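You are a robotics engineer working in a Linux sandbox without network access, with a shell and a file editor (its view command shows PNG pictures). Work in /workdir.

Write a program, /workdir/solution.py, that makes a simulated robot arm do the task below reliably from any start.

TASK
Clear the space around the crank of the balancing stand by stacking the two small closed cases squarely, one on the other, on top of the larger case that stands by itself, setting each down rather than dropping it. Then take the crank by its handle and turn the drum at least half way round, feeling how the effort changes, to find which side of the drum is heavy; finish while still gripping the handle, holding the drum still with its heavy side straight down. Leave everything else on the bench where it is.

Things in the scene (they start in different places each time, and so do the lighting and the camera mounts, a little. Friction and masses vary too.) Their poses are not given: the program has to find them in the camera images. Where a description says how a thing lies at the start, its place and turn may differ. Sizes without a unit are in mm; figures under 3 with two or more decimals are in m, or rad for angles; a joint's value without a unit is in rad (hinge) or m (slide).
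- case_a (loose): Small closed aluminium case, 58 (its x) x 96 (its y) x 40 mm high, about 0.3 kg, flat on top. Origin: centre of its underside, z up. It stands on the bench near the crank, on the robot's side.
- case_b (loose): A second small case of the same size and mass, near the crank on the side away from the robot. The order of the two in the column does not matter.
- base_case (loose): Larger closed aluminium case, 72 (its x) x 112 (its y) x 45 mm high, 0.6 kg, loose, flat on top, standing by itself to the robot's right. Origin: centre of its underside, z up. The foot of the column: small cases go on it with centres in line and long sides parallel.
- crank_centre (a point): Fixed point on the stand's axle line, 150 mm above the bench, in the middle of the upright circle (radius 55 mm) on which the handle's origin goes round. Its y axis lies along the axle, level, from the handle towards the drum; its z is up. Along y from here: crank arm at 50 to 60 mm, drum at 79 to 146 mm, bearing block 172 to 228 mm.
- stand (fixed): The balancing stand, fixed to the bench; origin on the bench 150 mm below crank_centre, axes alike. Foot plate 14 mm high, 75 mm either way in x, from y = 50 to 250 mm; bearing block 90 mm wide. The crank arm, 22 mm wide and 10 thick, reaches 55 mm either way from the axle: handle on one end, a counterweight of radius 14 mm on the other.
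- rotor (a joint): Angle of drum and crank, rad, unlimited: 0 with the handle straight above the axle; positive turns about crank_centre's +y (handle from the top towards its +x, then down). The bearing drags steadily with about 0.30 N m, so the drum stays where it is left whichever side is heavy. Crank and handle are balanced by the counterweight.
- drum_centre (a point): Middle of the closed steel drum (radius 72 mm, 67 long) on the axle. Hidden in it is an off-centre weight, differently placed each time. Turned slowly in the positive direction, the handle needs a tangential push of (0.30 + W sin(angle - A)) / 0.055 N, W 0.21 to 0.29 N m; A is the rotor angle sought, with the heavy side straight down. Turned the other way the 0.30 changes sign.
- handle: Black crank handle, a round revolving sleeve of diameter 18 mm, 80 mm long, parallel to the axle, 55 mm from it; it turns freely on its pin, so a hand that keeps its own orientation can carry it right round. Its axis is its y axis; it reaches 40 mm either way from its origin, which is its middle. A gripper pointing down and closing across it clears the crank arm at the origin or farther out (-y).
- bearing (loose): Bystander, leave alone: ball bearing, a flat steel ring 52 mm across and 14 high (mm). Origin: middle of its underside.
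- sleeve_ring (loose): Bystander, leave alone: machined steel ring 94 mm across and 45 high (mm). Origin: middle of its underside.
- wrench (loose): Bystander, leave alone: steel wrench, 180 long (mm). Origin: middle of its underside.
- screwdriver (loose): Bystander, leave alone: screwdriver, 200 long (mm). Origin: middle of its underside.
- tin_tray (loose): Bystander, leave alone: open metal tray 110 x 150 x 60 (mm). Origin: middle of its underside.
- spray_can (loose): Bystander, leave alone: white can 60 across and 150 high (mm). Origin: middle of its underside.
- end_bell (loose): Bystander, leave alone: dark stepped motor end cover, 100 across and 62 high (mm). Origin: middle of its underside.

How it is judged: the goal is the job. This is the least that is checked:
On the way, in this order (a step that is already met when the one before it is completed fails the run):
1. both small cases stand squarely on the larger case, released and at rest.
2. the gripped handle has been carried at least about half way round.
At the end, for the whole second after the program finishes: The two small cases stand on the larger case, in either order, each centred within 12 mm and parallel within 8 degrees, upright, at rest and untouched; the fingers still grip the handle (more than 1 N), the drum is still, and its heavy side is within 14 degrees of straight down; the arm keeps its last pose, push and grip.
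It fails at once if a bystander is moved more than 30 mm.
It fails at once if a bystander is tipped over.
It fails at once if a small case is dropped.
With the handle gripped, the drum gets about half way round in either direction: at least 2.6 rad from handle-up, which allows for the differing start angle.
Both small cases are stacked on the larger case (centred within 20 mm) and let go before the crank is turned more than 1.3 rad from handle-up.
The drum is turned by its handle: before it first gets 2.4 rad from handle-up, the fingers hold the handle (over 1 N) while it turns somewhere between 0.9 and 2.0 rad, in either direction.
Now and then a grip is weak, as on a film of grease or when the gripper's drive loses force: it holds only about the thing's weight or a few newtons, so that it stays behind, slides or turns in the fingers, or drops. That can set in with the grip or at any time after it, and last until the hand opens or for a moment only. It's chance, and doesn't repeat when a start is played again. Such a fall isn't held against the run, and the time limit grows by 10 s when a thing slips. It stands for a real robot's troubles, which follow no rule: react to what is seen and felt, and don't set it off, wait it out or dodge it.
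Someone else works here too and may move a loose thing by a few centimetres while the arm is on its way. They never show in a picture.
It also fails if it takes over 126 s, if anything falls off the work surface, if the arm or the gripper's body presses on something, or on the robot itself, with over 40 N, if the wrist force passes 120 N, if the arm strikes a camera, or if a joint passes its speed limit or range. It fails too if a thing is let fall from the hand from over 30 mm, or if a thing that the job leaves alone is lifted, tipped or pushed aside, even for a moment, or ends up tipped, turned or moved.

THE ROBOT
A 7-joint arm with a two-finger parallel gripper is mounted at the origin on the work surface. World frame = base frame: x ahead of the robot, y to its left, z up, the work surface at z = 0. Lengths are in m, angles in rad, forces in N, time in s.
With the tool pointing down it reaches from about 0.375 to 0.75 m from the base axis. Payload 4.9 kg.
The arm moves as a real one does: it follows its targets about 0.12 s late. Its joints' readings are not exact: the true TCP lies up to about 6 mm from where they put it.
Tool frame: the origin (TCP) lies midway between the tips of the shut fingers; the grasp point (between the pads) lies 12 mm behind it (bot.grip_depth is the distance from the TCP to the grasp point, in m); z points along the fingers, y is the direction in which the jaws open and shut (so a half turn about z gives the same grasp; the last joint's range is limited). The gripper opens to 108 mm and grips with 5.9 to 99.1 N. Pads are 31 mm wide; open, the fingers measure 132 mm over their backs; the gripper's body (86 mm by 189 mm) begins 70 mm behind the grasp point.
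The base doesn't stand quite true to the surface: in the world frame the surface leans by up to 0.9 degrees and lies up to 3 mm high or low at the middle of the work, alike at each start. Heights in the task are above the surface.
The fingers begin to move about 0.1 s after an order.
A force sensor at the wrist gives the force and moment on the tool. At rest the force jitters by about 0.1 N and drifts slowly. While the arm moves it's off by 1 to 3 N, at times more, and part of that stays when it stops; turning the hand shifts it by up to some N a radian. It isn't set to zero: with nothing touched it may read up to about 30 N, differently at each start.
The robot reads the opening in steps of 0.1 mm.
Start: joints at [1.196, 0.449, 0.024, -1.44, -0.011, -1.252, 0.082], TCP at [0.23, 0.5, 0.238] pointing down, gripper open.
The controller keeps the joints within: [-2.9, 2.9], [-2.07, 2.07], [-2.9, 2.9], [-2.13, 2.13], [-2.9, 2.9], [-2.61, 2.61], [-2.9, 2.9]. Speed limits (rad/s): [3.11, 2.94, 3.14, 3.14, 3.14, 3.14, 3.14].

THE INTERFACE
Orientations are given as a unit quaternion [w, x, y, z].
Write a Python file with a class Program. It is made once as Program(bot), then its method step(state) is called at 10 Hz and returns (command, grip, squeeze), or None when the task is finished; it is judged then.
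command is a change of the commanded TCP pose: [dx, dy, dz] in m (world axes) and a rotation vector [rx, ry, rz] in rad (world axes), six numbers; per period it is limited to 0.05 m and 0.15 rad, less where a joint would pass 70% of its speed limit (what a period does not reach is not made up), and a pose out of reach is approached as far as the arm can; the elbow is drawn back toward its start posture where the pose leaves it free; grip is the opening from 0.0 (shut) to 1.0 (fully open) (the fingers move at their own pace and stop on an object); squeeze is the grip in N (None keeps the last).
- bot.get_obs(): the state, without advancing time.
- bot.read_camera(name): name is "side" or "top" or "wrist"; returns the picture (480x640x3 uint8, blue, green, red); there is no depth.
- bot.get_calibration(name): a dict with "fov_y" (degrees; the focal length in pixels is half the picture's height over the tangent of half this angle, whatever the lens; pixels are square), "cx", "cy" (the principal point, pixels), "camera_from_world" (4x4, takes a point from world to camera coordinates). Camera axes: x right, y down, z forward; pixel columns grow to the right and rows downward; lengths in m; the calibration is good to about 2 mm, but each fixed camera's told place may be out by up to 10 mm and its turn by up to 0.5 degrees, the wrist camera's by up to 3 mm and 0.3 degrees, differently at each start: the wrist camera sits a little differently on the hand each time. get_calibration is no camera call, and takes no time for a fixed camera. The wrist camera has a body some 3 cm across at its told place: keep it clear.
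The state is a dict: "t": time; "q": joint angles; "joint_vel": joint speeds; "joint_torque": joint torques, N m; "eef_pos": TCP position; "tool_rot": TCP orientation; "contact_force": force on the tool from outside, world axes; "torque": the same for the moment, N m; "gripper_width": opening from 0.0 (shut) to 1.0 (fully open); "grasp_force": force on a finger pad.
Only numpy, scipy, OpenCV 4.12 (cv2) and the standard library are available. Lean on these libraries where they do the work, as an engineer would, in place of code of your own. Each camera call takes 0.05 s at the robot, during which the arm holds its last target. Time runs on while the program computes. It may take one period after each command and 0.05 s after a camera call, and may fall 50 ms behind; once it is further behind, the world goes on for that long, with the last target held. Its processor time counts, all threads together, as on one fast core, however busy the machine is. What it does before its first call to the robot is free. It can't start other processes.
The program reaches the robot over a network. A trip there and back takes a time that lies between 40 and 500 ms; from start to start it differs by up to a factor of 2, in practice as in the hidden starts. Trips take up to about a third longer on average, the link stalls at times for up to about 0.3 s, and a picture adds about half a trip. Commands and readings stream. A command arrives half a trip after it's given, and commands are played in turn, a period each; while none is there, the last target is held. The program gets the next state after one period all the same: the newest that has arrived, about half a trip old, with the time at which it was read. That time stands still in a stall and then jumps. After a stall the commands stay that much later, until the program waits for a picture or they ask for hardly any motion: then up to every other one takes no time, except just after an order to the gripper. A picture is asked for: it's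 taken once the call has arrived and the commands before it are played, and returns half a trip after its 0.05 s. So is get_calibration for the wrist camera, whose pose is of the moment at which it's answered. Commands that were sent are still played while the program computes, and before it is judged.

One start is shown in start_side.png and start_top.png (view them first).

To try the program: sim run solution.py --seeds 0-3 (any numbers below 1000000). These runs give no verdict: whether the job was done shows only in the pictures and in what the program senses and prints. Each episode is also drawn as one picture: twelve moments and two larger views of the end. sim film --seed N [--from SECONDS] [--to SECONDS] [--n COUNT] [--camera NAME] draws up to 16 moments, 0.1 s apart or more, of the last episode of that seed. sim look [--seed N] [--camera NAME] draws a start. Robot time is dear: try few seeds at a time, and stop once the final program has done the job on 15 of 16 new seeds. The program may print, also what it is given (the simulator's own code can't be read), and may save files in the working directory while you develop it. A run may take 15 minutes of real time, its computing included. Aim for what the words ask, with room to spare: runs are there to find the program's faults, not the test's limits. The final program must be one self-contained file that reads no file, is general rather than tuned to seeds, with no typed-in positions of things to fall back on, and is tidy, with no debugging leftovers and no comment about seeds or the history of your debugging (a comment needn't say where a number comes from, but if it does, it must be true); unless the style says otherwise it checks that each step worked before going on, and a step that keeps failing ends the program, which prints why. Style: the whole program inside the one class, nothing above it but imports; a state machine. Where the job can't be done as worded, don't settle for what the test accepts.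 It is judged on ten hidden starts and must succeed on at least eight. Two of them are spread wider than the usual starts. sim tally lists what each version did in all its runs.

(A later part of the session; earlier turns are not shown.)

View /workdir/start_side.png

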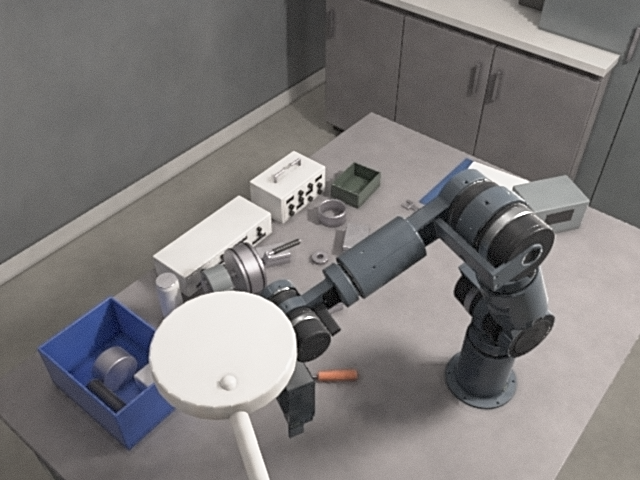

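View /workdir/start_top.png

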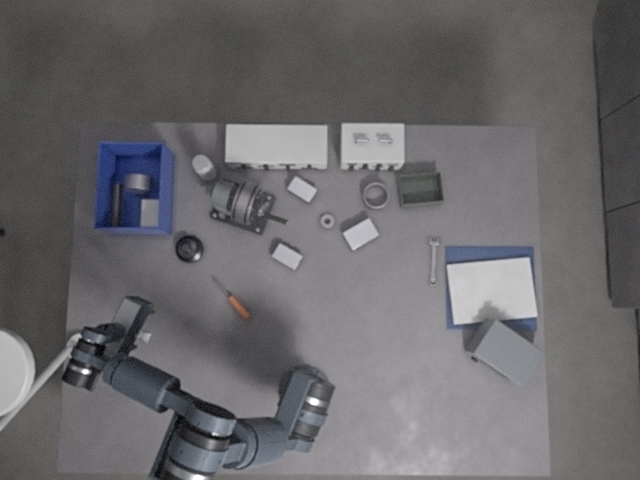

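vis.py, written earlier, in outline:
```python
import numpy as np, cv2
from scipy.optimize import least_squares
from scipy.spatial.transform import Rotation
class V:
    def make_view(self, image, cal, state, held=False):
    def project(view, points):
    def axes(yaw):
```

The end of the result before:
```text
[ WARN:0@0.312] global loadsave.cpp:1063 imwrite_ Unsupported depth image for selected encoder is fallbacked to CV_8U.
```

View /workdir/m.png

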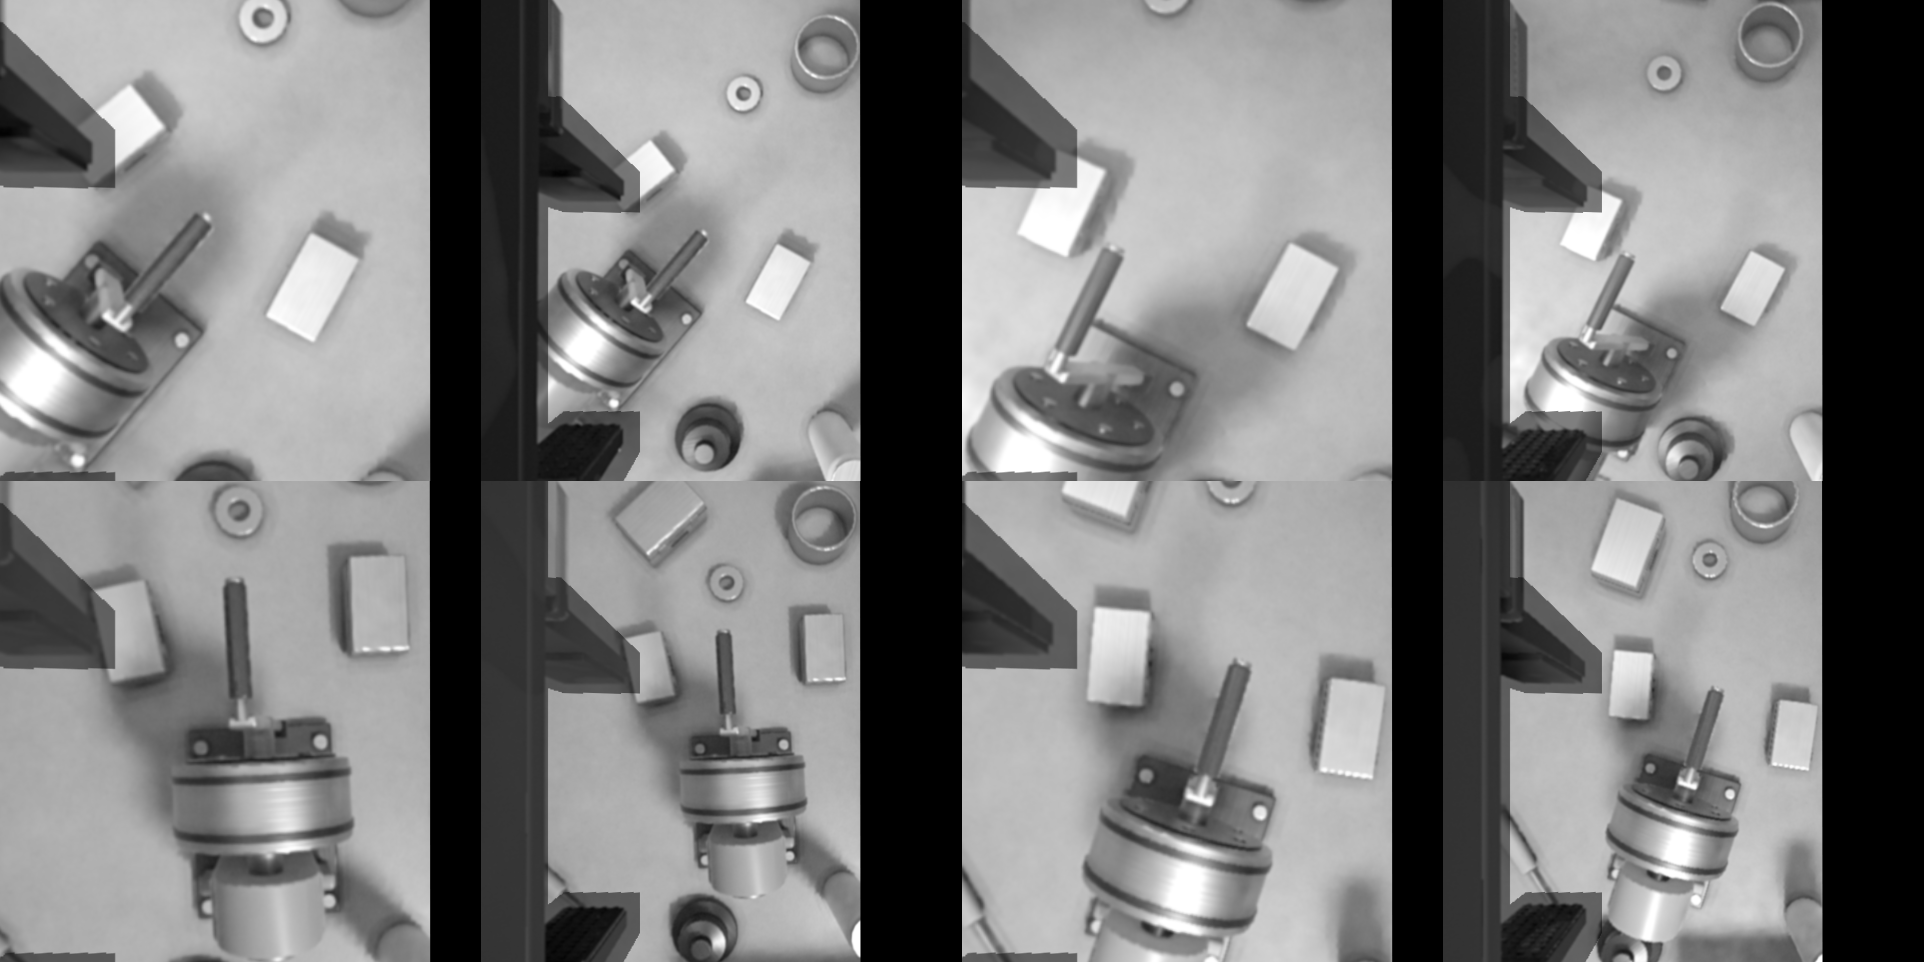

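```bash
cd /workdir; cat >> vis.py <<'E'
    @staticmethod
    def shift(a, du, dv):
        return cv2.warpAffine(a, np.float32([[1, 0, du], [0, 1, dv]]), a.shape[::-1], flags=cv2.INTER_LINEAR | cv2.WARP_INVERSE_MAP)
    def search(self, view, centre, radius, margin, yaws, cell, rate, count):
        n = int((radius + margin) / cell); k = int(margin / cell); hits = []
        for yaw in yaws:
            score = rate(*self.rectify(view, centre, yaw, n, cell))[k:-k, k:-k].copy()
            for _ in range(count):
                _, best, _, (u, v) = cv2.minMaxLoc(score)
                cv2.circle(score, (u, v), int(0.04 / cell), -1e3, -1)
                spot = centre + np.array([u + k - n, v + k - n, 0]) * cell @ self.axes(yaw)
                hits.append((best, np.append(spot, yaw)))
        kept = []
        for score, pose in sorted(hits, key=lambda hit: -hit[0]):
            if all(np.linalg.norm(pose[:2] - other[:2]) > 0.04 for _, other in kept):
                kept.append((score, pose))
        return kept[:count]
    def search_case(self, view, size, centre, radius, yaws, count=1):
        cell = 0.002
        a, b = size[:2] / 2 / cell
        def rate(grey, clear):
            clear = cv2.erode(clear, np.ones((3, 3))) > 0.99
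            clear = clear.astype(np.float32)
            gu, gv = (np.abs(cv2.Sobel(grey, cv2.CV_32F, i, 1 - i, scale=0.125)) for i in (1, 0))
            norm = clear / (gu + gv + 3)
            sides = []
            for edge, box, du, dv in (((gu - gv) * norm, (1, 2 * int(b) - 3), a, 0), ((gv - gu) * norm, (2 * int(a) - 3, 1), 0, b)):
                mean = cv2.blur(edge, box) / np.maximum(cv2.blur(clear, box), 0.4)
                sides += [self.shift(mean, s * du, s * dv) for s in (-1, 1)]
            busy = cv2.blur((gu + gv) * norm, (2 * int(a) - 7, 2 * int(b) - 7))
            return 0.7 * np.mean(sides, 0) + 0.3 * np.min(sides, 0) - 0.7*busy
        return self.search(view, centre, radius, 0.06, yaws, cell, rate, count)
    def edges(self, view, points, tangents, reach):
        """profiles across groups of points"""
        px = self.project(view, points)
        along = self.project(view, points + 0.001 * tangents) - px
        normal = along[..., ::-1] * (1, -1) / np.linalg.norm(along, axis=-1, keepdims=True)
        steps = np.arange(-reach - 1, reach + 1.1, 0.5)
        at = (px[:, :, None] + steps[:, None] * normal[:, :, None]).astype(np.float32)
        grey, clear = (cv2.remap(view[k], at.reshape(-1, len(steps), 2), None, cv2.INTER_LINEAR).reshape(at.shape[:3]) for k in ("grey", "clear"))
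        profile = grey.mean(1)
        return px.mean(1), normal.mean(1), steps[1:-1], profile[:, 2:] - profile[:, :-2], clear.min((1, 2)) > 0.99
    def fit(self, views, model, start, sigma, reaches=(6, 4, 2.5)):
        params = np.array(start, float)
        for reach in reaches:
            found = []
            for view in views:
                points, tangents, polarity = model(params, view)
                px, normal, steps, slope, seen = self.edges(view, points, tangents, reach)
                sign = polarity[:, None]
                strength = np.maximum(slope * sign, 0) + (1 - np.abs(sign)) * np.abs(slope)
                best = 1 + np.argmax((strength * np.exp(-0.5 * (steps / reach) ** 2))[:, 1:-1], 1)
                lo, mid, hi = (strength[np.arange(len(best)), best + i] for i in (-1, 0, 1))
                offset = steps[best] + np.clip(0.25 * (hi - lo) / np.maximum(2 * mid - lo - hi, 1e-3), -0.5, 0.5)
                weight = seen * np.clip((mid - 1.2) / 4, 0, 1)
                found.append((view, px + offset[:, None] * normal, normal, weight, seen))
            def misses(p):
                return [((self.project(view, model(p, view)[0].mean(1)) - px) * normal).sum(1) for view, px, normal, _, _ in found]
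            weights = np.concatenate([f[3] for f in found])
            params = least_squares(lambda p: np.append(np.concatenate(misses(p)) * weights, (p - start) / sigma), params, x_scale=np.minimum(sigma,0.01), loss="soft_l1", f_scale=0.5, max_nfev=8).x
        self.dbg=found
        good = (np.abs(misses(params)[-1]) < 1.5) & (found[-1][3] > 0.2)
        return params, good, found[-1][4]
    @staticmethod
    def line(a, b, groups):
        a, b = np.asarray(a, float), np.asarray(b, float)
        points = a + np.linspace(0, 1, groups * 5).reshape(groups, 5, 1) * (b - a)
        return points, np.broadcast_to((b - a) / np.linalg.norm(b - a), points.shape)
    def fit_case(self, views, size, start, sz=0.004):
        corners = np.array([(1, 1, 0), (-1, 1, 0), (-1, -1, 0), (1, -1, 0)]) * size / 2
        sides = [self.line(0.92 * a + 0.08 * b, 0.08 * a + 0.92 * b, 5) for a, b in zip(corners, np.roll(corners, -1, 0))]
        points, tangents = (np.concatenate(part) for part in zip(*sides))
        polarity = np.full(len(points), -0.3)
        def model(pose, view):
            axes = self.axes(pose[3])
            return pose[:3] + points @ axes, tangents @ axes, polarity
        return self.fit(views, model, start, np.array([0.02, 0.02, sz, 0.3]))
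    def search_handle(self, view, centre, radius):
        cell=0.002
        def rate(grey, clear):
            g = np.log(grey + 20)
            bar = cv2.blur(g, (9, 3))
            parts = [np.minimum(self.shift(bar, du, -7), self.shift(bar, du, 7)) - np.maximum(self.shift(bar, du, -1.5),self.shift(bar, du, 1.5)) for du in (-14, -5, 5, 14)]
            band = cv2.blur(g, (1, 15))
            band = np.minimum(self.shift(band, -3, 0), self.shift(band, 3, 0)) - band
            band = cv2.dilate(band, np.ones((1, 5)))
            drum = np.minimum(self.shift(band, -47, 0), self.shift(band, -69, 0))
            return (np.clip(np.mean(parts,0),-1,0.3) + np.clip(drum,-1,0.3))*cv2.blur(clear,(31,9))
        return self.search(view, centre, radius, 0.15, np.radians(np.arange(-170,-9,5)), cell, rate, 3)
E
cat > t1.py <<'E'
import pickle,numpy as np,cv2,time
from vis import V
cv2.setNumThreads(1)
np.set_printoptions(precision=4,suppress=True)
v=V()
D=[pickle.load(open(f'data/p_{i}.pkl','rb')) for i in range(4)]
for i in range(4):
  print('file',i)
  for j in (1,2,3,4):
    w=v.make_view(*D[i][1][j][1:]); t=time.time()
    c=w['eye'].copy()
    for name,size in (('S',v.SMALL),('L',v.LARGE)):
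        c[2]=size[2]
        for sc,p in v.search_case(w,size,c,0.28,np.radians(np.arange(0,180,6)),3):
            q,good,seen=v.fit_case([w],size,p)
            if sc>0.1: print(j,name,'%.2f'%sc,q,good.sum(),seen.sum())
    print('t',time.time()-t)
    if j==1:
        c[2]=0.203;t=time.time();print(v.search_handle(w,c,0.22),time.time()-t)
E
python3 t1.py
```

```text
file 0
1 S 0.54 [0.6223 0.147  0.0347 2.0804] 20 20
1 S 0.35 [ 0.4191 -0.0058  0.0388  2.4709] 10 10
1 S 0.14 [0.4605 0.0805 0.04   2.278 ] 12 20
1 L 0.19 [ 0.4092 -0.0049  0.045   2.4588] 6 8
1 L 0.12 [0.7573 0.3065 0.045  2.3052] 5 6
1 L 0.12 [0.2489 0.1375 0.045  0.5313] 1 1
t 0.41968607902526855
[(0.402180016040802, array([ 0.5092,  0.1238,  0.203 , -1.0472])), (0.3458288908004761, array([ 0.6474,  0.2765,  0.203 , -0.2618])), (0.3193860650062561, array([ 0.4692,  0.1041,  0.203 , -0.8727]))] 0.4364471435546875
2 S 0.24 [ 0.4215 -0.0284  0.04    0.8859] 7 8
2 S 0.19 [ 0.5884 -0.382   0.1149  2.1786] 20 20
2 S 0.16 [ 0.4229 -0.5348  0.0399  1.6684] 10 20
2 L 0.58 [ 0.5882 -0.4012  0.0329  2.1748] 20 20
2 L 0.27 [ 0.3999 -0.5171  0.0608  0.0849] 11 16
2 L 0.22 [ 0.412  -0.0326  0.0451  0.884 ] 5 8
t 0.3942739963531494
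3 S 0.54 [0.6284 0.1537 0.0317 2.0732] 17 17
3 S 0.40 [ 0.4215 -0.0021  0.0254  2.465 ] 20 20
3 S 0.22 [0.4371 0.157  0.0401 0.7322] 4 4
3 L 0.26 [0.4262 0.1591 0.0369 0.7322] 6 6
3 L 0.16 [0.5642 0.2369 0.045  0.7252] 2 3
3 L 0.14 [ 0.3393  0.218   0.0449 -0.0049] 2 2
t 0.39025187492370605
4 S 0.66 [0.6214 0.1509 0.0313 2.0793] 20 20
4 S 0.21 [0.4668 0.2102 0.04   2.2774] 7 7
4 S 0.19 [ 0.5687 -0.3546  0.04    0.6046] 3 3
4 L 0.17 [0.4613 0.2131 0.0452 2.2749] 8 8
4 L 0.16 [ 0.4099 -0.0047  0.045   2.469 ] 5 5
4 L 0.16 [0.3574 0.1772 0.045  0.188 ] 2 2
t 0.42400360107421875
file 1
1 S 0.68 [0.4069 0.0611 0.0367 1.9964] 12 14
1 S 0.57 [0.6415 0.1569 0.0293 2.0604] 20 20
1 S 0.22 [0.3902 0.3289 0.0383 0.4203] 8 12
1 L 0.33 [0.4323 0.0606 0.0652 2.039 ] 13 16
1 L 0.18 [0.6504 0.1504 0.045  2.0255] 14 20
1 L 0.15 [0.37   0.3462 0.045  2.0481] 7 7
t 0.38194823265075684
[(0.49595820903778076, array([ 0.4761,  0.1532,  0.203 , -1.0472])), (0.3047524690628052, array([ 0.5814,  0.184 ,  0.203 , -1.3963])), (0.24118268489837646, array([ 0.4846,  0.0869,  0.203 , -1.1345]))] 0.4117429256439209
2 S 0.17 [ 0.5536 -0.3426  0.0401  1.7272] 10 20
2 S 0.16 [ 0.4227 -0.5333  0.04    1.6684] 10 20
2 S 0.15 [ 0.3662 -0.5371  0.04    1.5874] 5 15
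2 L 0.47 [ 0.5459 -0.3376  0.0303  1.7293] 20 20
2 L 0.33 [ 0.3963 -0.521   0.0472  0.0867] 11 16
2 L 0.12 [ 0.4073 -0.5699  0.0685  0.063 ] 9 20
t 0.3708188533782959
3 S 0.65 [0.4109 0.0653 0.0253 1.988 ] 16 16
3 S 0.52 [0.6478 0.1603 0.0333 2.058 ] 14 14
3 S 0.14 [0.3928 0.154  0.04   1.8941] 1 3
3 L 0.18 [0.4367 0.0473 0.0669 1.9633] 11 16
3 L 0.17 [0.6602 0.1426 0.045  2.0389] 6 9
3 L 0.14 [0.3856 0.1597 0.045  1.9929] 2 5
t 0.37035202980041504
4 S 0.54 [0.6404 0.1613 0.0285 2.0645] 20 20
4 S 0.37 [0.4066 0.0635 0.0386 1.9841] 11 11
4 S 0.24 [0.4605 0.2226 0.0403 0.5111] 3 3
4 L 0.31 [0.3892 0.0417 0.045  0.4149] 7 7
4 L 0.22 [0.454  0.2213 0.0459 0.4328] 4 5
4 L 0.13 [0.4231 0.2922 0.045  2.931 ] 2 2
t 0.40119433403015137
file 2
1 S 0.44 [ 0.69   -0.0199  0.032   1.5479] 19 20
1 S 0.28 [0.4342 0.0082 0.0326 1.3586] 14 14
1 S 0.13 [ 0.3935 -0.003   0.04    3.0289] 1 6
1 L 0.24 [0.4092 0.0077 0.045  2.8726] 7 9
1 L 0.21 [ 0.6777 -0.0229  0.0447  1.4401] 12 20
1 L 0.10 [0.77   0.3698 0.0449 1.8459] 3 3
t 0.36214733123779297
[(0.6000000238418579, array([ 0.5543,  0.0591,  0.203 , -1.7453])), (0.5973912477493286, array([ 0.6287,  0.0473,  0.203 , -1.5708])), (0.427865207195282, array([ 0.5056,  0.0595,  0.203 , -1.7453]))] 0.4148283004760742
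2 S 0.75 [ 0.691  -0.008   0.0285  1.5349] 20 20
2 S 0.25 [0.436  0.0126 0.04   1.36  ] 10 10
2 S 0.17 [ 0.4072 -0.5171  0.0399  0.0942] 9 18
2 L 0.60 [ 0.4496 -0.2051  0.0279  2.3966] 20 20
2 L 0.30 [ 0.4018 -0.5214  0.0485  0.0853] 12 17
2 L 0.28 [ 0.6797 -0.0233  0.043   1.5176] 15 20
t 0.36750030517578125
3 S 0.44 [0.4373 0.0122 0.0265 1.3607] 20 20
3 S 0.38 [ 0.6966 -0.0158  0.0291  1.5515] 20 20
3 S 0.17 [ 0.4749 -0.1814  0.0399  2.715 ] 3 3
3 L 0.16 [ 0.4339 -0.1968  0.045   0.7285] 2 2
3 L 0.15 [0.7268 0.1585 0.045  2.3875] 2 3
3 L 0.15 [0.6224 0.2181 0.045  1.8639] 6 7
t 0.36880970001220703
4 S 0.43 [ 0.6905 -0.0174  0.0288  1.5519] 19 20
4 S 0.34 [0.4352 0.011  0.0359 1.3116] 12 14
4 S 0.15 [ 0.4173 -0.0814  0.04    1.3649] 1 1
4 L 0.28 [ 0.679  -0.0247  0.044   1.535 ] 18 20
4 L 0.16 [ 0.4238 -0.0896  0.045   1.3697] 1 1
4 L 0.13 [ 0.3506 -0.0072  0.045   2.9355] 2 2
t 0.3788754940032959
file 3
1 S 0.46 [0.7017 0.1066 0.03   1.7213] 20 20
1 S 0.43 [0.4646 0.034  0.0328 1.6666] 20 20
1 S 0.12 [0.7555 0.1134 0.04   1.7138] 5 6
1 L 0.51 [ 0.4579 -0.1737  0.0302  1.9287] 20 20
1 L 0.13 [0.6932 0.0961 0.0478 1.757 ] 10 18
1 L 0.12 [0.7812 0.1152 0.045  0.144 ] 5 5
t 0.37595486640930176
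[(0.5348504185676575, array([ 0.5701,  0.1077,  0.203 , -1.2217])), (0.36970341205596924, array([ 0.5224,  0.0923,  0.203 , -1.3963])), (0.3046036958694458, array([ 0.5849,  0.0607,  0.203 , -1.3963]))] 0.4315762519836426
2 S 0.17 [ 0.401  -0.519   0.0399  0.0897] 9 18
2 S 0.14 [ 0.8014 -0.331   0.04    0.0871] 3 3
2 S 0.14 [ 0.805  -0.3768  0.04    0.1047] 0 0
2 L 0.47 [ 0.4594 -0.1596  0.0302  1.9235] 20 20
2 L 0.26 [ 0.3998 -0.5169  0.0646  0.0804] 11 16
2 L 0.17 [ 0.6983 -0.3695  0.0498  1.6492] 6 20
t 0.40279197692871094
3 S 0.49 [0.7072 0.1153 0.0324 1.721 ] 11 12
3 S 0.44 [0.468  0.0416 0.0292 1.6699] 20 20
3 S 0.18 [ 0.4664 -0.1531  0.0403  1.9462] 9 9
3 L 0.26 [ 0.4635 -0.1625  0.0432  1.9392] 7 8
3 L 0.21 [0.7087 0.1221 0.045  1.7208] 9 12
3 L 0.14 [0.2993 0.2192 0.045  0.0012] 4 4
t 0.37873005867004395
4 S 0.46 [0.7018 0.1113 0.028  1.7249] 18 20
4 S 0.38 [0.4628 0.037  0.0289 1.6732] 20 20
4 S 0.16 [ 0.4296 -0.1231  0.04    0.3384] 2 4
4 L 0.22 [ 0.4557 -0.1706  0.0289  1.9325] 12 12
4 L 0.17 [ 0.4232 -0.1231  0.045   0.3493] 2 4
4 L 0.13 [ 0.381  -0.2026  0.045   1.572 ] 4 4
t 0.4155614376068115
```

```bash
cd /workdir; cat > ba.py <<'E'
import pickle,numpy as np,cv2,time
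from vis import *
np.set_printoptions(precision=4,suppress=True,linewidth=150)
v=V()
D=[pickle.load(open(f'data/p_{i}.pkl','rb')) for i in range(4)]
obs=[];objs=[]
for i in range(4):
  for j in (1,2,3,4):
    w=v.make_view(*D[i][1][j][1:]); c=w['eye'].copy()
    for size in (v.SMALL,v.LARGE):
        c[2]=size[2]
        for sc,p in v.search_case(w,size,c,0.28,np.radians(np.arange(0,180,6)),3):
            q,good,seen=v.fit_case([w],size,p)
            if sc>0.34 and good.sum()>=14:
                k=[n for n,o in enumerate(objs) if o[0]==i and np.linalg.norm(o[1][:2]-q[:2])<0.03]
                if not k: objs.append((i,q,size)); k=[len(objs)-1]
                f=v.dbg[0]; obs.append((i,k[0],D[i][1][j][2],f[1],f[2],good))
def pts(size):
    corners = np.array([(1, 1, 0), (-1, 1, 0), (-1, -1, 0), (1, -1, 0)]) * size / 2
    return np.concatenate([v.line(0.92 * a + 0.08 * b, 0.08 * a + 0.92 * b, 5)[0] for a, b in zip(corners, np.roll(corners, -1, 0))]).mean(1)
def res(x,usek):
    bev,k1,pz,px_,py_=x[:5]; M=x[5:29].reshape(4,6); O=x[29:].reshape(-1,3); r=[]
    for i,k,cal,px,n,g in obs:
        size=objs[k][2]; o=O[k]; P=pts(size-2*bev)@v.axes(o[2])+[o[0],o[1],size[2]+pz+px_*(o[0]-.55)+py_*o[1]]
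        T=cal['camera_from_world']; C=Rotation.from_rotvec(M[i,3:]).apply(P@T[:3,:3].T+T[:3,3])+M[i,:3]
        u=C[:,:2]/C[:,2:]; u=u*(1+usek*k1*(u**2).sum(1,keepdims=True))*396.6+[cal['cx'],cal['cy']]
        r.append((((u-px)*n).sum(1))[g])
    return np.concatenate(r+[(M/[.002,.002,.002,.003,.003,.003]).ravel()*0.5])
x0=np.r_[np.zeros(29),np.array([o[1][[0,1,3]] for o in objs]).ravel()]
for u in (0,1):
    s=least_squares(res,x0,args=(u,),loss='soft_l1',f_scale=0.5,x_scale=0.01); print(s.cost,s.fun.std(),s.x[:5]);print(s.x[5:29].reshape(4,6))
E
python3 ba.py
```

```text
20.021853713942214 0.32392684677887945 [ 0.0017 -0.0155  0.0049  0.0153  0.0058]
[[-0.0007  0.0017 -0.0004 -0.0011 -0.0011  0.0001]
 [-0.0016  0.0006  0.0002 -0.0017 -0.0027  0.0005]
 [-0.0018 -0.0003  0.0007 -0.003   0.0009  0.0024]
 [-0.0008  0.0005  0.0001 -0.0043  0.0027  0.0053]]
19.848753216285616 0.3225393071061512 [ 0.0017 -0.0048  0.0053  0.0169  0.0048]
[[-0.0006  0.0016 -0.0004 -0.001  -0.0011  0.0002]
 [-0.0015  0.0006  0.0003 -0.0014 -0.0028  0.0006]
 [-0.0017  0.0001  0.0006 -0.0018  0.0005  0.0027]
 [-0.0011  0.0005  0.0001 -0.0042  0.0033  0.0052]]
```

```bash
cd /workdir; sed -i 's|(1, -1, 0)\]) \* size / 2|(1, -1, 0)]) * (size / 2 - 0.0016)|' vis.py; sed -i 's|np.clip(np.mean(parts,0),-1,0.3) + np.clip(drum,-1,0.3)|np.tanh(np.mean(parts,0)/0.3) + np.tanh(drum/0.3)|' vis.py
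cat >> vis.py <<'E'
    dims=np.array([0.0895,0.0945,0.1305,0.1355,0.062,0.072,0.009,0.075,0.05,0.04,0.04,0.072])
    def stand_model(self, pose, view):
        d = pose[5:] if len(pose)>5 else self.dims
        axes = self.axes(pose[3])
        eye = axes @ (view["eye"] - pose[:3])
        grip = 0.055 * np.array([0, np.sin(pose[4]), np.cos(pose[4])])
        parts = []
        def ring(angle): return np.stack([0 * angle, np.sin(angle), np.cos(angle)], -1)
        def arc(centre, radius, a, b, groups, polarity):
            angle = np.linspace(a, b, groups * 5).reshape(groups, 5)
            parts.append((centre + radius * ring(angle), ring(angle + np.pi / 2), np.full(groups, polarity)))
        def line(a, b, groups, polarity):
            parts.append((*self.line(a, b, groups), np.full(groups, polarity)))
        def outline(centre, radius, a, b, groups, polarity):
            to_eye = (eye - centre)[1:]
            facing = np.arctan2(*to_eye)
            for s in (-1, 1):
                rim = centre + radius * ring(facing + s * np.arccos(radius / np.linalg.norm(to_eye)))
                line(rim + (a, 0, 0), rim + (b, 0, 0), groups, s * polarity)
            return facing
        X=np.array([1.,0,0])
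        facing = outline(grip, d[6], -0.036, 0.036, 6, -1)
        arc(grip + d[9]*X, d[6], facing - 0.8, facing + 0.8, 2, 1)
        arc(grip - d[10]*X, d[6], facing - 0.8, facing + 0.8, 2, -1)
        facing = outline(np.zeros(3), d[11], -0.127, -0.098, 3, 0)
        for u, polarity in zip(d[:4], (1, -1, 1, -1)):
            arc(-u*X, d[5], facing - 1.2, facing + 1.2, 6, polarity)
        for s in (-1, 1):
            arc(-0.079*X, d[4], facing + s * 0.5, facing + s * 2.5, 5, 0)
            line((-d[8], s * 0.03, -0.136), (-d[8], s * 0.07, -0.136), 2, 0)
            line((-0.054, s * d[7], -0.136), (-0.09, s * d[7], -0.136), 2, 0)
        points, tangents, polarity = (np.concatenate(part) for part in zip(*parts))
        return pose[:3] + points @ axes, tangents @ axes, polarity
    def draw(self,view,model,p,f=3):
        im=cv2.resize(view['im'],None,fx=f,fy=f,interpolation=cv2.INTER_CUBIC)
        P=self.project(view,model(p,view)[0]).reshape(-1,2)
        for q in P: cv2.circle(im,tuple(((q+0.5)*f).astype(int)),1,(0,0,255),-1)
        c=np.clip(P.mean(0)*f,(400,300),(640*f-400,480*f-300)).astype(int)
        return im[c[1]-300:c[1]+300,c[0]-400:c[0]+400]
E
cat > t2.py <<'E'
import pickle,numpy as np,cv2,time
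from vis import V
cv2.setNumThreads(1)
np.set_printoptions(precision=4,suppress=True,linewidth=150)
v=V()
D=[pickle.load(open(f'data/p_{i}.pkl','rb')) for i in range(4)]
out=[]
for i in range(4):
    w=v.make_view(*D[i][1][1][1:]); c=w['eye'].copy(); c[2]=0.205; best=[]
    for sc,p in v.search_handle(w,c,0.22):
        for th in (-0.4,0,0.4):
            t=time.time()
            s=np.r_[p[:3]-0.055*np.array([0,np.sin(th),np.cos(th)])@v.axes(p[3]),p[3],th]; s[2]=0.153
            q,g,seen=v.fit([w],v.stand_model,s,np.array([0.03,0.03,0.004,0.3,0.5]),(10,6,3))
            print(i,'%.2f'%sc,q,g.sum(),seen.sum(),g[:16].sum(),'%.2f'%(time.time()-t)); best.append((g.sum(),q))
    q=max(best,key=lambda b:b[0])[1]; out.append(v.draw(w,v.stand_model,q))
cv2.imwrite('m.png',np.vstack([np.hstack(out[:2]),np.hstack(out[2:])]))
E
python3 t2.py
```

View /workdir/m.png

```text
0 1.14 [ 0.5252  0.1336  0.1662 -0.9739 -0.4324] 20 63 8 0.04
0 1.14 [ 0.5158  0.1286  0.1673 -0.876  -0.2461] 19 61 7 0.04
0 1.14 [ 0.4897  0.1081  0.1678 -0.8803  0.3641] 25 56 7 0.04
0 0.96 [ 0.6534  0.3109  0.1531 -0.2145 -0.4923] 11 62 1 0.04
0 0.96 [ 0.6458  0.2798  0.1525 -0.2738  0.0825] 9 62 1 0.04
0 0.96 [ 0.6382  0.252   0.152  -0.2208  0.2461] 10 64 1 0.04
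0 0.89 [ 0.4883  0.1106  0.1619 -0.8524 -0.476 ] 20 55 0 0.04
0 0.89 [ 0.4854  0.1083  0.1654 -0.8774 -0.1307] 22 53 2 0.04
0 0.89 [ 0.4649  0.0871  0.1606 -0.8001  0.2266] 13 46 2 0.04
1 1.35 [ 0.4968  0.1675  0.1494 -1.1107 -0.7084] 26 57 8 0.05
1 1.35 [ 0.4823  0.1514  0.1524 -1.1036  0.0071] 23 54 10 0.04
1 1.35 [ 0.4557  0.1388  0.1525 -1.1111  0.3053] 18 45 8 0.05
1 0.80 [ 0.6055  0.1915  0.1485 -1.3817 -0.4308] 9 64 1 0.04
1 0.80 [ 0.5736  0.1782  0.1543 -1.4156  0.0119] 12 64 3 0.04
1 0.80 [ 0.559   0.1811  0.1535 -1.3667  0.1842] 13 64 3 0.05
1 0.69 [ 0.5018  0.1003  0.1518 -1.0687 -0.2696] 12 64 2 0.05
1 0.69 [ 0.485   0.0973  0.1545 -1.1305 -0.0017] 16 62 2 0.04
1 0.69 [ 0.4522  0.0807  0.1526 -1.1608  0.6444] 15 54 2 0.05
2 1.83 [ 0.5651  0.0515  0.1396 -1.6274 -0.287 ] 37 64 8 0.04
2 1.83 [ 0.5648  0.0514  0.1402 -1.6298 -0.1114] 34 64 6 0.04
2 1.83 [ 0.5437  0.0519  0.1522 -1.6157  0.284 ] 19 64 6 0.04
2 1.52 [ 0.6388  0.0509  0.1532 -1.5744 -0.3978] 13 56 4 0.03
2 1.52 [ 0.6204  0.0471  0.1528 -1.6673 -0.0326] 15 59 4 0.05
2 1.52 [ 0.5849  0.0511  0.1471 -1.6155  0.7026] 18 64 3 0.04
2 1.20 [ 0.5342  0.0539  0.1538 -1.8773 -0.3393] 19 64 4 0.04
2 1.20 [ 0.5117  0.062   0.1525 -1.7543  0.0979] 18 64 3 0.05
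2 1.20 [ 0.4998  0.0658  0.1525 -1.7725  0.2902] 15 64 3 0.05
3 1.59 [ 0.5805  0.1161  0.1477 -1.1477 -0.2203] 19 64 3 0.05
3 1.59 [ 0.5727  0.1147  0.1543 -1.2006  0.0081] 26 64 4 0.05
3 1.59 [ 0.5535  0.0992  0.1482 -1.1569  0.4623] 15 64 3 0.04
3 1.08 [ 0.5543  0.0992  0.1627 -1.3783 -0.4576] 22 64 4 0.05
3 1.08 [ 0.5273  0.0947  0.1543 -1.2862 -0.041 ] 20 64 4 0.05
3 1.08 [ 0.5106  0.0892  0.1533 -1.2764  0.3291] 16 64 3 0.05
3 0.95 [ 0.5998  0.0682  0.1547 -1.4355 -0.4378] 12 64 2 0.04
3 0.95 [ 0.5895  0.0667  0.152  -1.3811 -0.0405] 17 64 2 0.04
3 0.95 [ 0.5627  0.0623  0.1464 -1.3439  0.2859] 20 64 3 0.04
```

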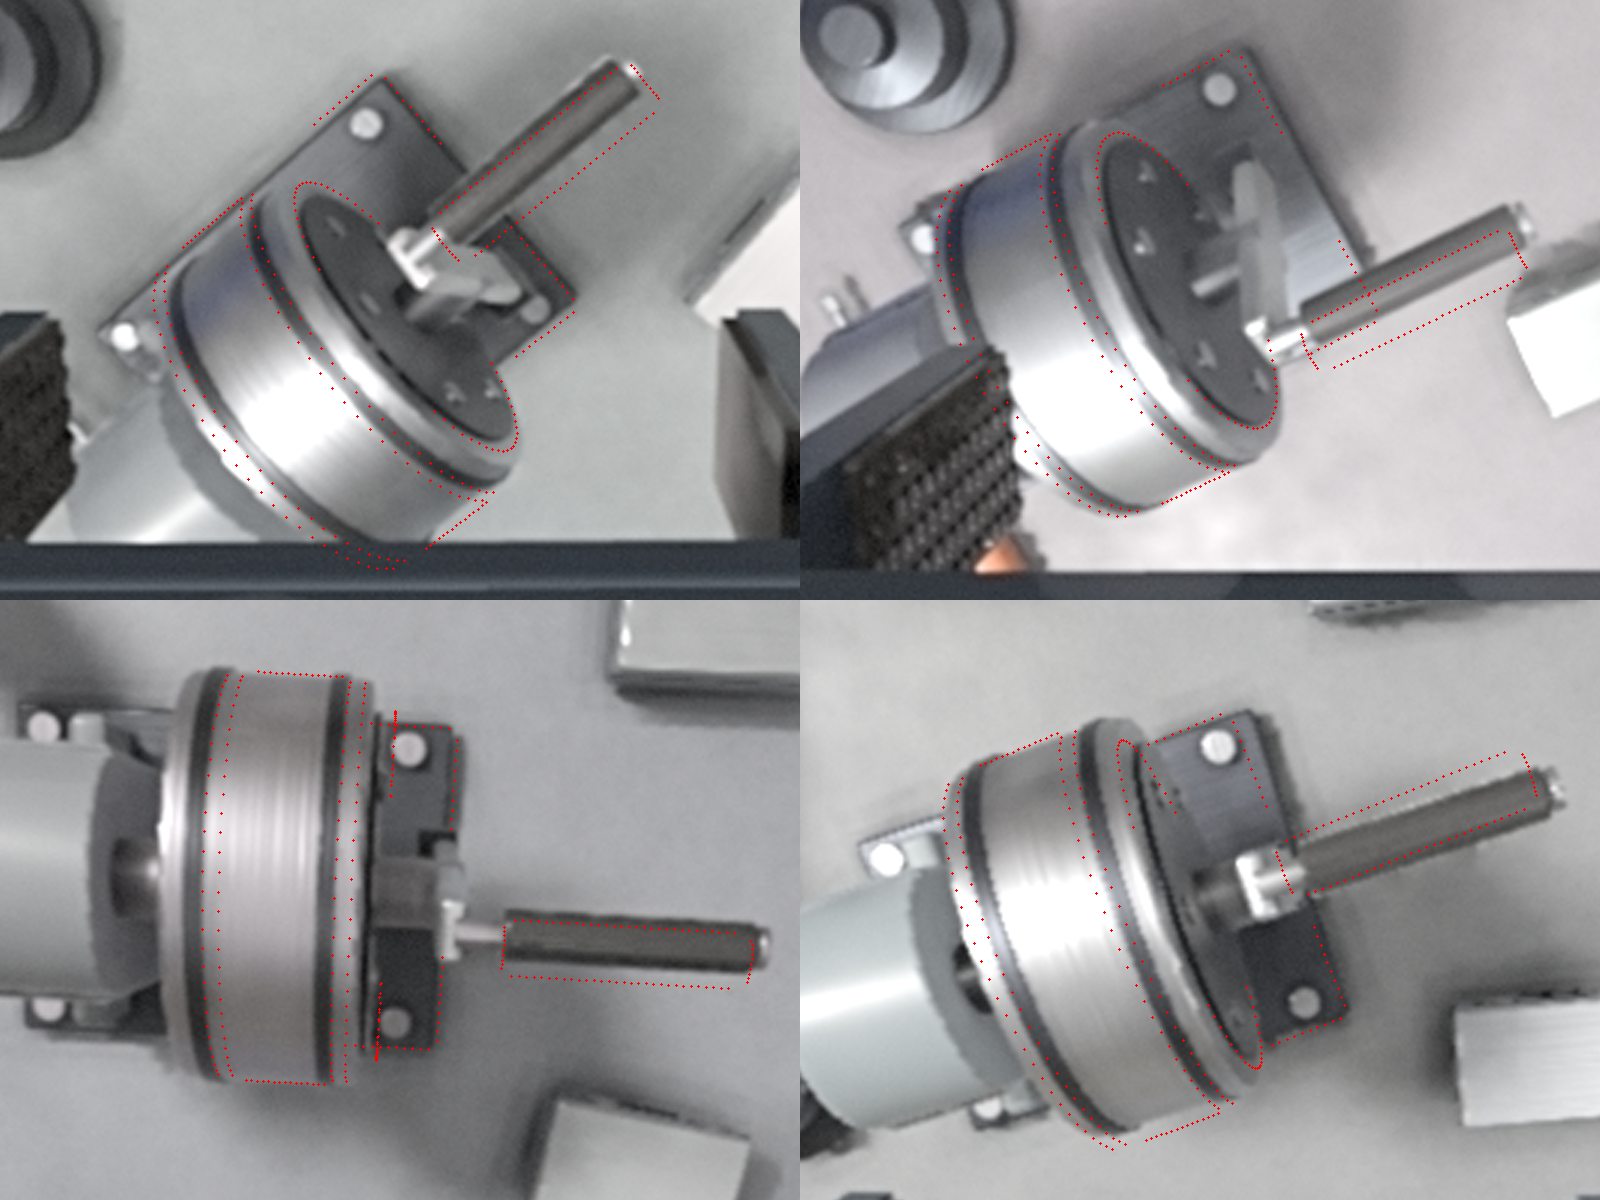

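```bash
cd /workdir; sed -i 's|np.full(len(points), -0.3)|np.full(len(points), 0.5)|; s|0.036, 6, -1)|0.036, 6, 1)|; s|facing + 0.8, 2, 1)|facing + 0.8, 2, -1.)|; s|facing + 0.8, 2, -1)|facing + 0.8, 2, 1)|; s|(1, -1, 1, -1)|(-1, 1, -1, 1)|' vis.py; python3 ba.py; python3 t2.py
```

View /workdir/m.png

```text
23.147931540423738 0.34717860653554206 [ 0.0017 -0.071   0.005   0.0126  0.0061]
[[-0.0007  0.0018 -0.0004 -0.001  -0.0011  0.0003]
 [-0.0021  0.0009  0.0003 -0.0017 -0.0021  0.002 ]
 [-0.0018 -0.      0.0005 -0.0023  0.0008  0.0021]
 [-0.0007  0.0001  0.0002 -0.005   0.0024  0.0054]]
23.040885759029948 0.3463214227753695 [ 0.0017 -0.0037  0.0053  0.0137  0.0054]
[[-0.0007  0.0017 -0.0004 -0.0008 -0.0011  0.0003]
 [-0.0021  0.0009  0.0004 -0.0015 -0.0021  0.0022]
 [-0.0016  0.0003  0.0005 -0.0014  0.0005  0.0023]
 [-0.001   0.0002  0.0002 -0.0049  0.0029  0.0053]]
0 1.14 [ 0.5312  0.1444  0.1536 -0.9041 -0.65  ] 21 62 10 0.04
0 1.14 [ 0.497   0.1194  0.1489 -0.9953  0.1862] 23 64 7 0.05
0 1.14 [ 0.4857  0.11    0.1501 -0.8681  0.4558] 37 56 6 0.04
0 0.96 [ 0.6492  0.2899  0.1536 -0.2317 -0.3873] 6 63 1 0.04
0 0.96 [ 0.6423  0.2662  0.1534 -0.3887  0.2634] 11 62 2 0.04
0 0.96 [ 0.6402  0.2527  0.153  -0.2135  0.2967] 11 63 3 0.04
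0 0.89 [ 0.4848  0.111   0.1468 -0.8647 -0.2957] 39 57 5 0.04
0 0.89 [ 0.4845  0.111   0.1463 -0.8597 -0.2891] 38 56 4 0.05
0 0.89 [ 0.4724  0.0967  0.1588 -0.7698  0.1581] 14 46 4 0.05
1 1.35 [ 0.4956  0.1672  0.1431 -1.1078 -0.4973] 47 57 12 0.04
1 1.35 [ 0.4945  0.1617  0.1537 -1.0794 -0.3764] 35 55 11 0.05
1 1.35 [ 0.4531  0.1417  0.1428 -1.1286  0.4415] 24 46 16 0.04
1 0.80 [ 0.6009  0.1867  0.1481 -1.4432 -0.3804] 14 64 3 0.04
1 0.80 [ 0.5743  0.1833  0.1432 -1.3757  0.0753] 13 64 3 0.04
1 0.80 [ 0.558   0.1782  0.1589 -1.3649  0.363 ] 13 61 2 0.04
1 0.69 [ 0.5084  0.1006  0.167  -1.043  -0.4419] 16 64 8 0.04
1 0.69 [ 0.4853  0.0873  0.1595 -1.1541  0.0515] 25 62 13 0.04
1 0.69 [ 0.4594  0.0783  0.1775 -1.1774  0.6273] 21 51 10 0.05
2 1.83 [ 0.5675  0.0557  0.1502 -1.6265 -0.2419] 47 64 12 0.04
2 1.83 [ 0.5649  0.0561  0.1485 -1.6193 -0.1923] 46 64 12 0.04
2 1.83 [ 0.5373  0.0564  0.1565 -1.5772  0.3177] 29 64 9 0.04
2 1.52 [ 0.6355  0.0501  0.1504 -1.7069 -0.1235] 21 50 5 0.05
2 1.52 [ 0.6077  0.0526  0.1491 -1.6911  0.4037] 23 64 6 0.05
2 1.52 [ 0.6008  0.0538  0.146  -1.6798  0.5676] 23 64 6 0.04
2 1.20 [ 0.536   0.0568  0.152  -1.8183 -0.5215] 19 64 7 0.04
2 1.20 [ 0.5098  0.0607  0.1401 -1.7919 -0.1674] 15 64 5 0.05
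2 1.20 [ 0.4996  0.0647  0.1508 -1.7459  0.1813] 15 64 5 0.04
3 1.59 [ 0.5698  0.1108  0.1474 -1.2564  0.0046] 47 64 13 0.04
3 1.59 [ 0.5697  0.1104  0.1489 -1.2524  0.0089] 48 64 13 0.05
3 1.59 [ 0.5564  0.1047  0.155  -1.1973  0.2713] 29 64 10 0.04
3 1.08 [ 0.5466  0.1006  0.1441 -1.3809 -0.5438] 25 64 7 0.05
3 1.08 [ 0.5143  0.0931  0.1446 -1.3721  0.1052] 18 64 6 0.05
3 1.08 [ 0.5071  0.0928  0.1315 -1.3065  0.1769] 21 64 6 0.05
3 0.95 [ 0.6019  0.0613  0.1544 -1.4202 -0.3579] 18 64 3 0.04
3 0.95 [ 0.5936  0.061   0.1468 -1.3497 -0.1744] 19 64 4 0.05
3 0.95 [ 0.562   0.0628  0.1249 -1.3678  0.3819] 18 64 5 0.04
```

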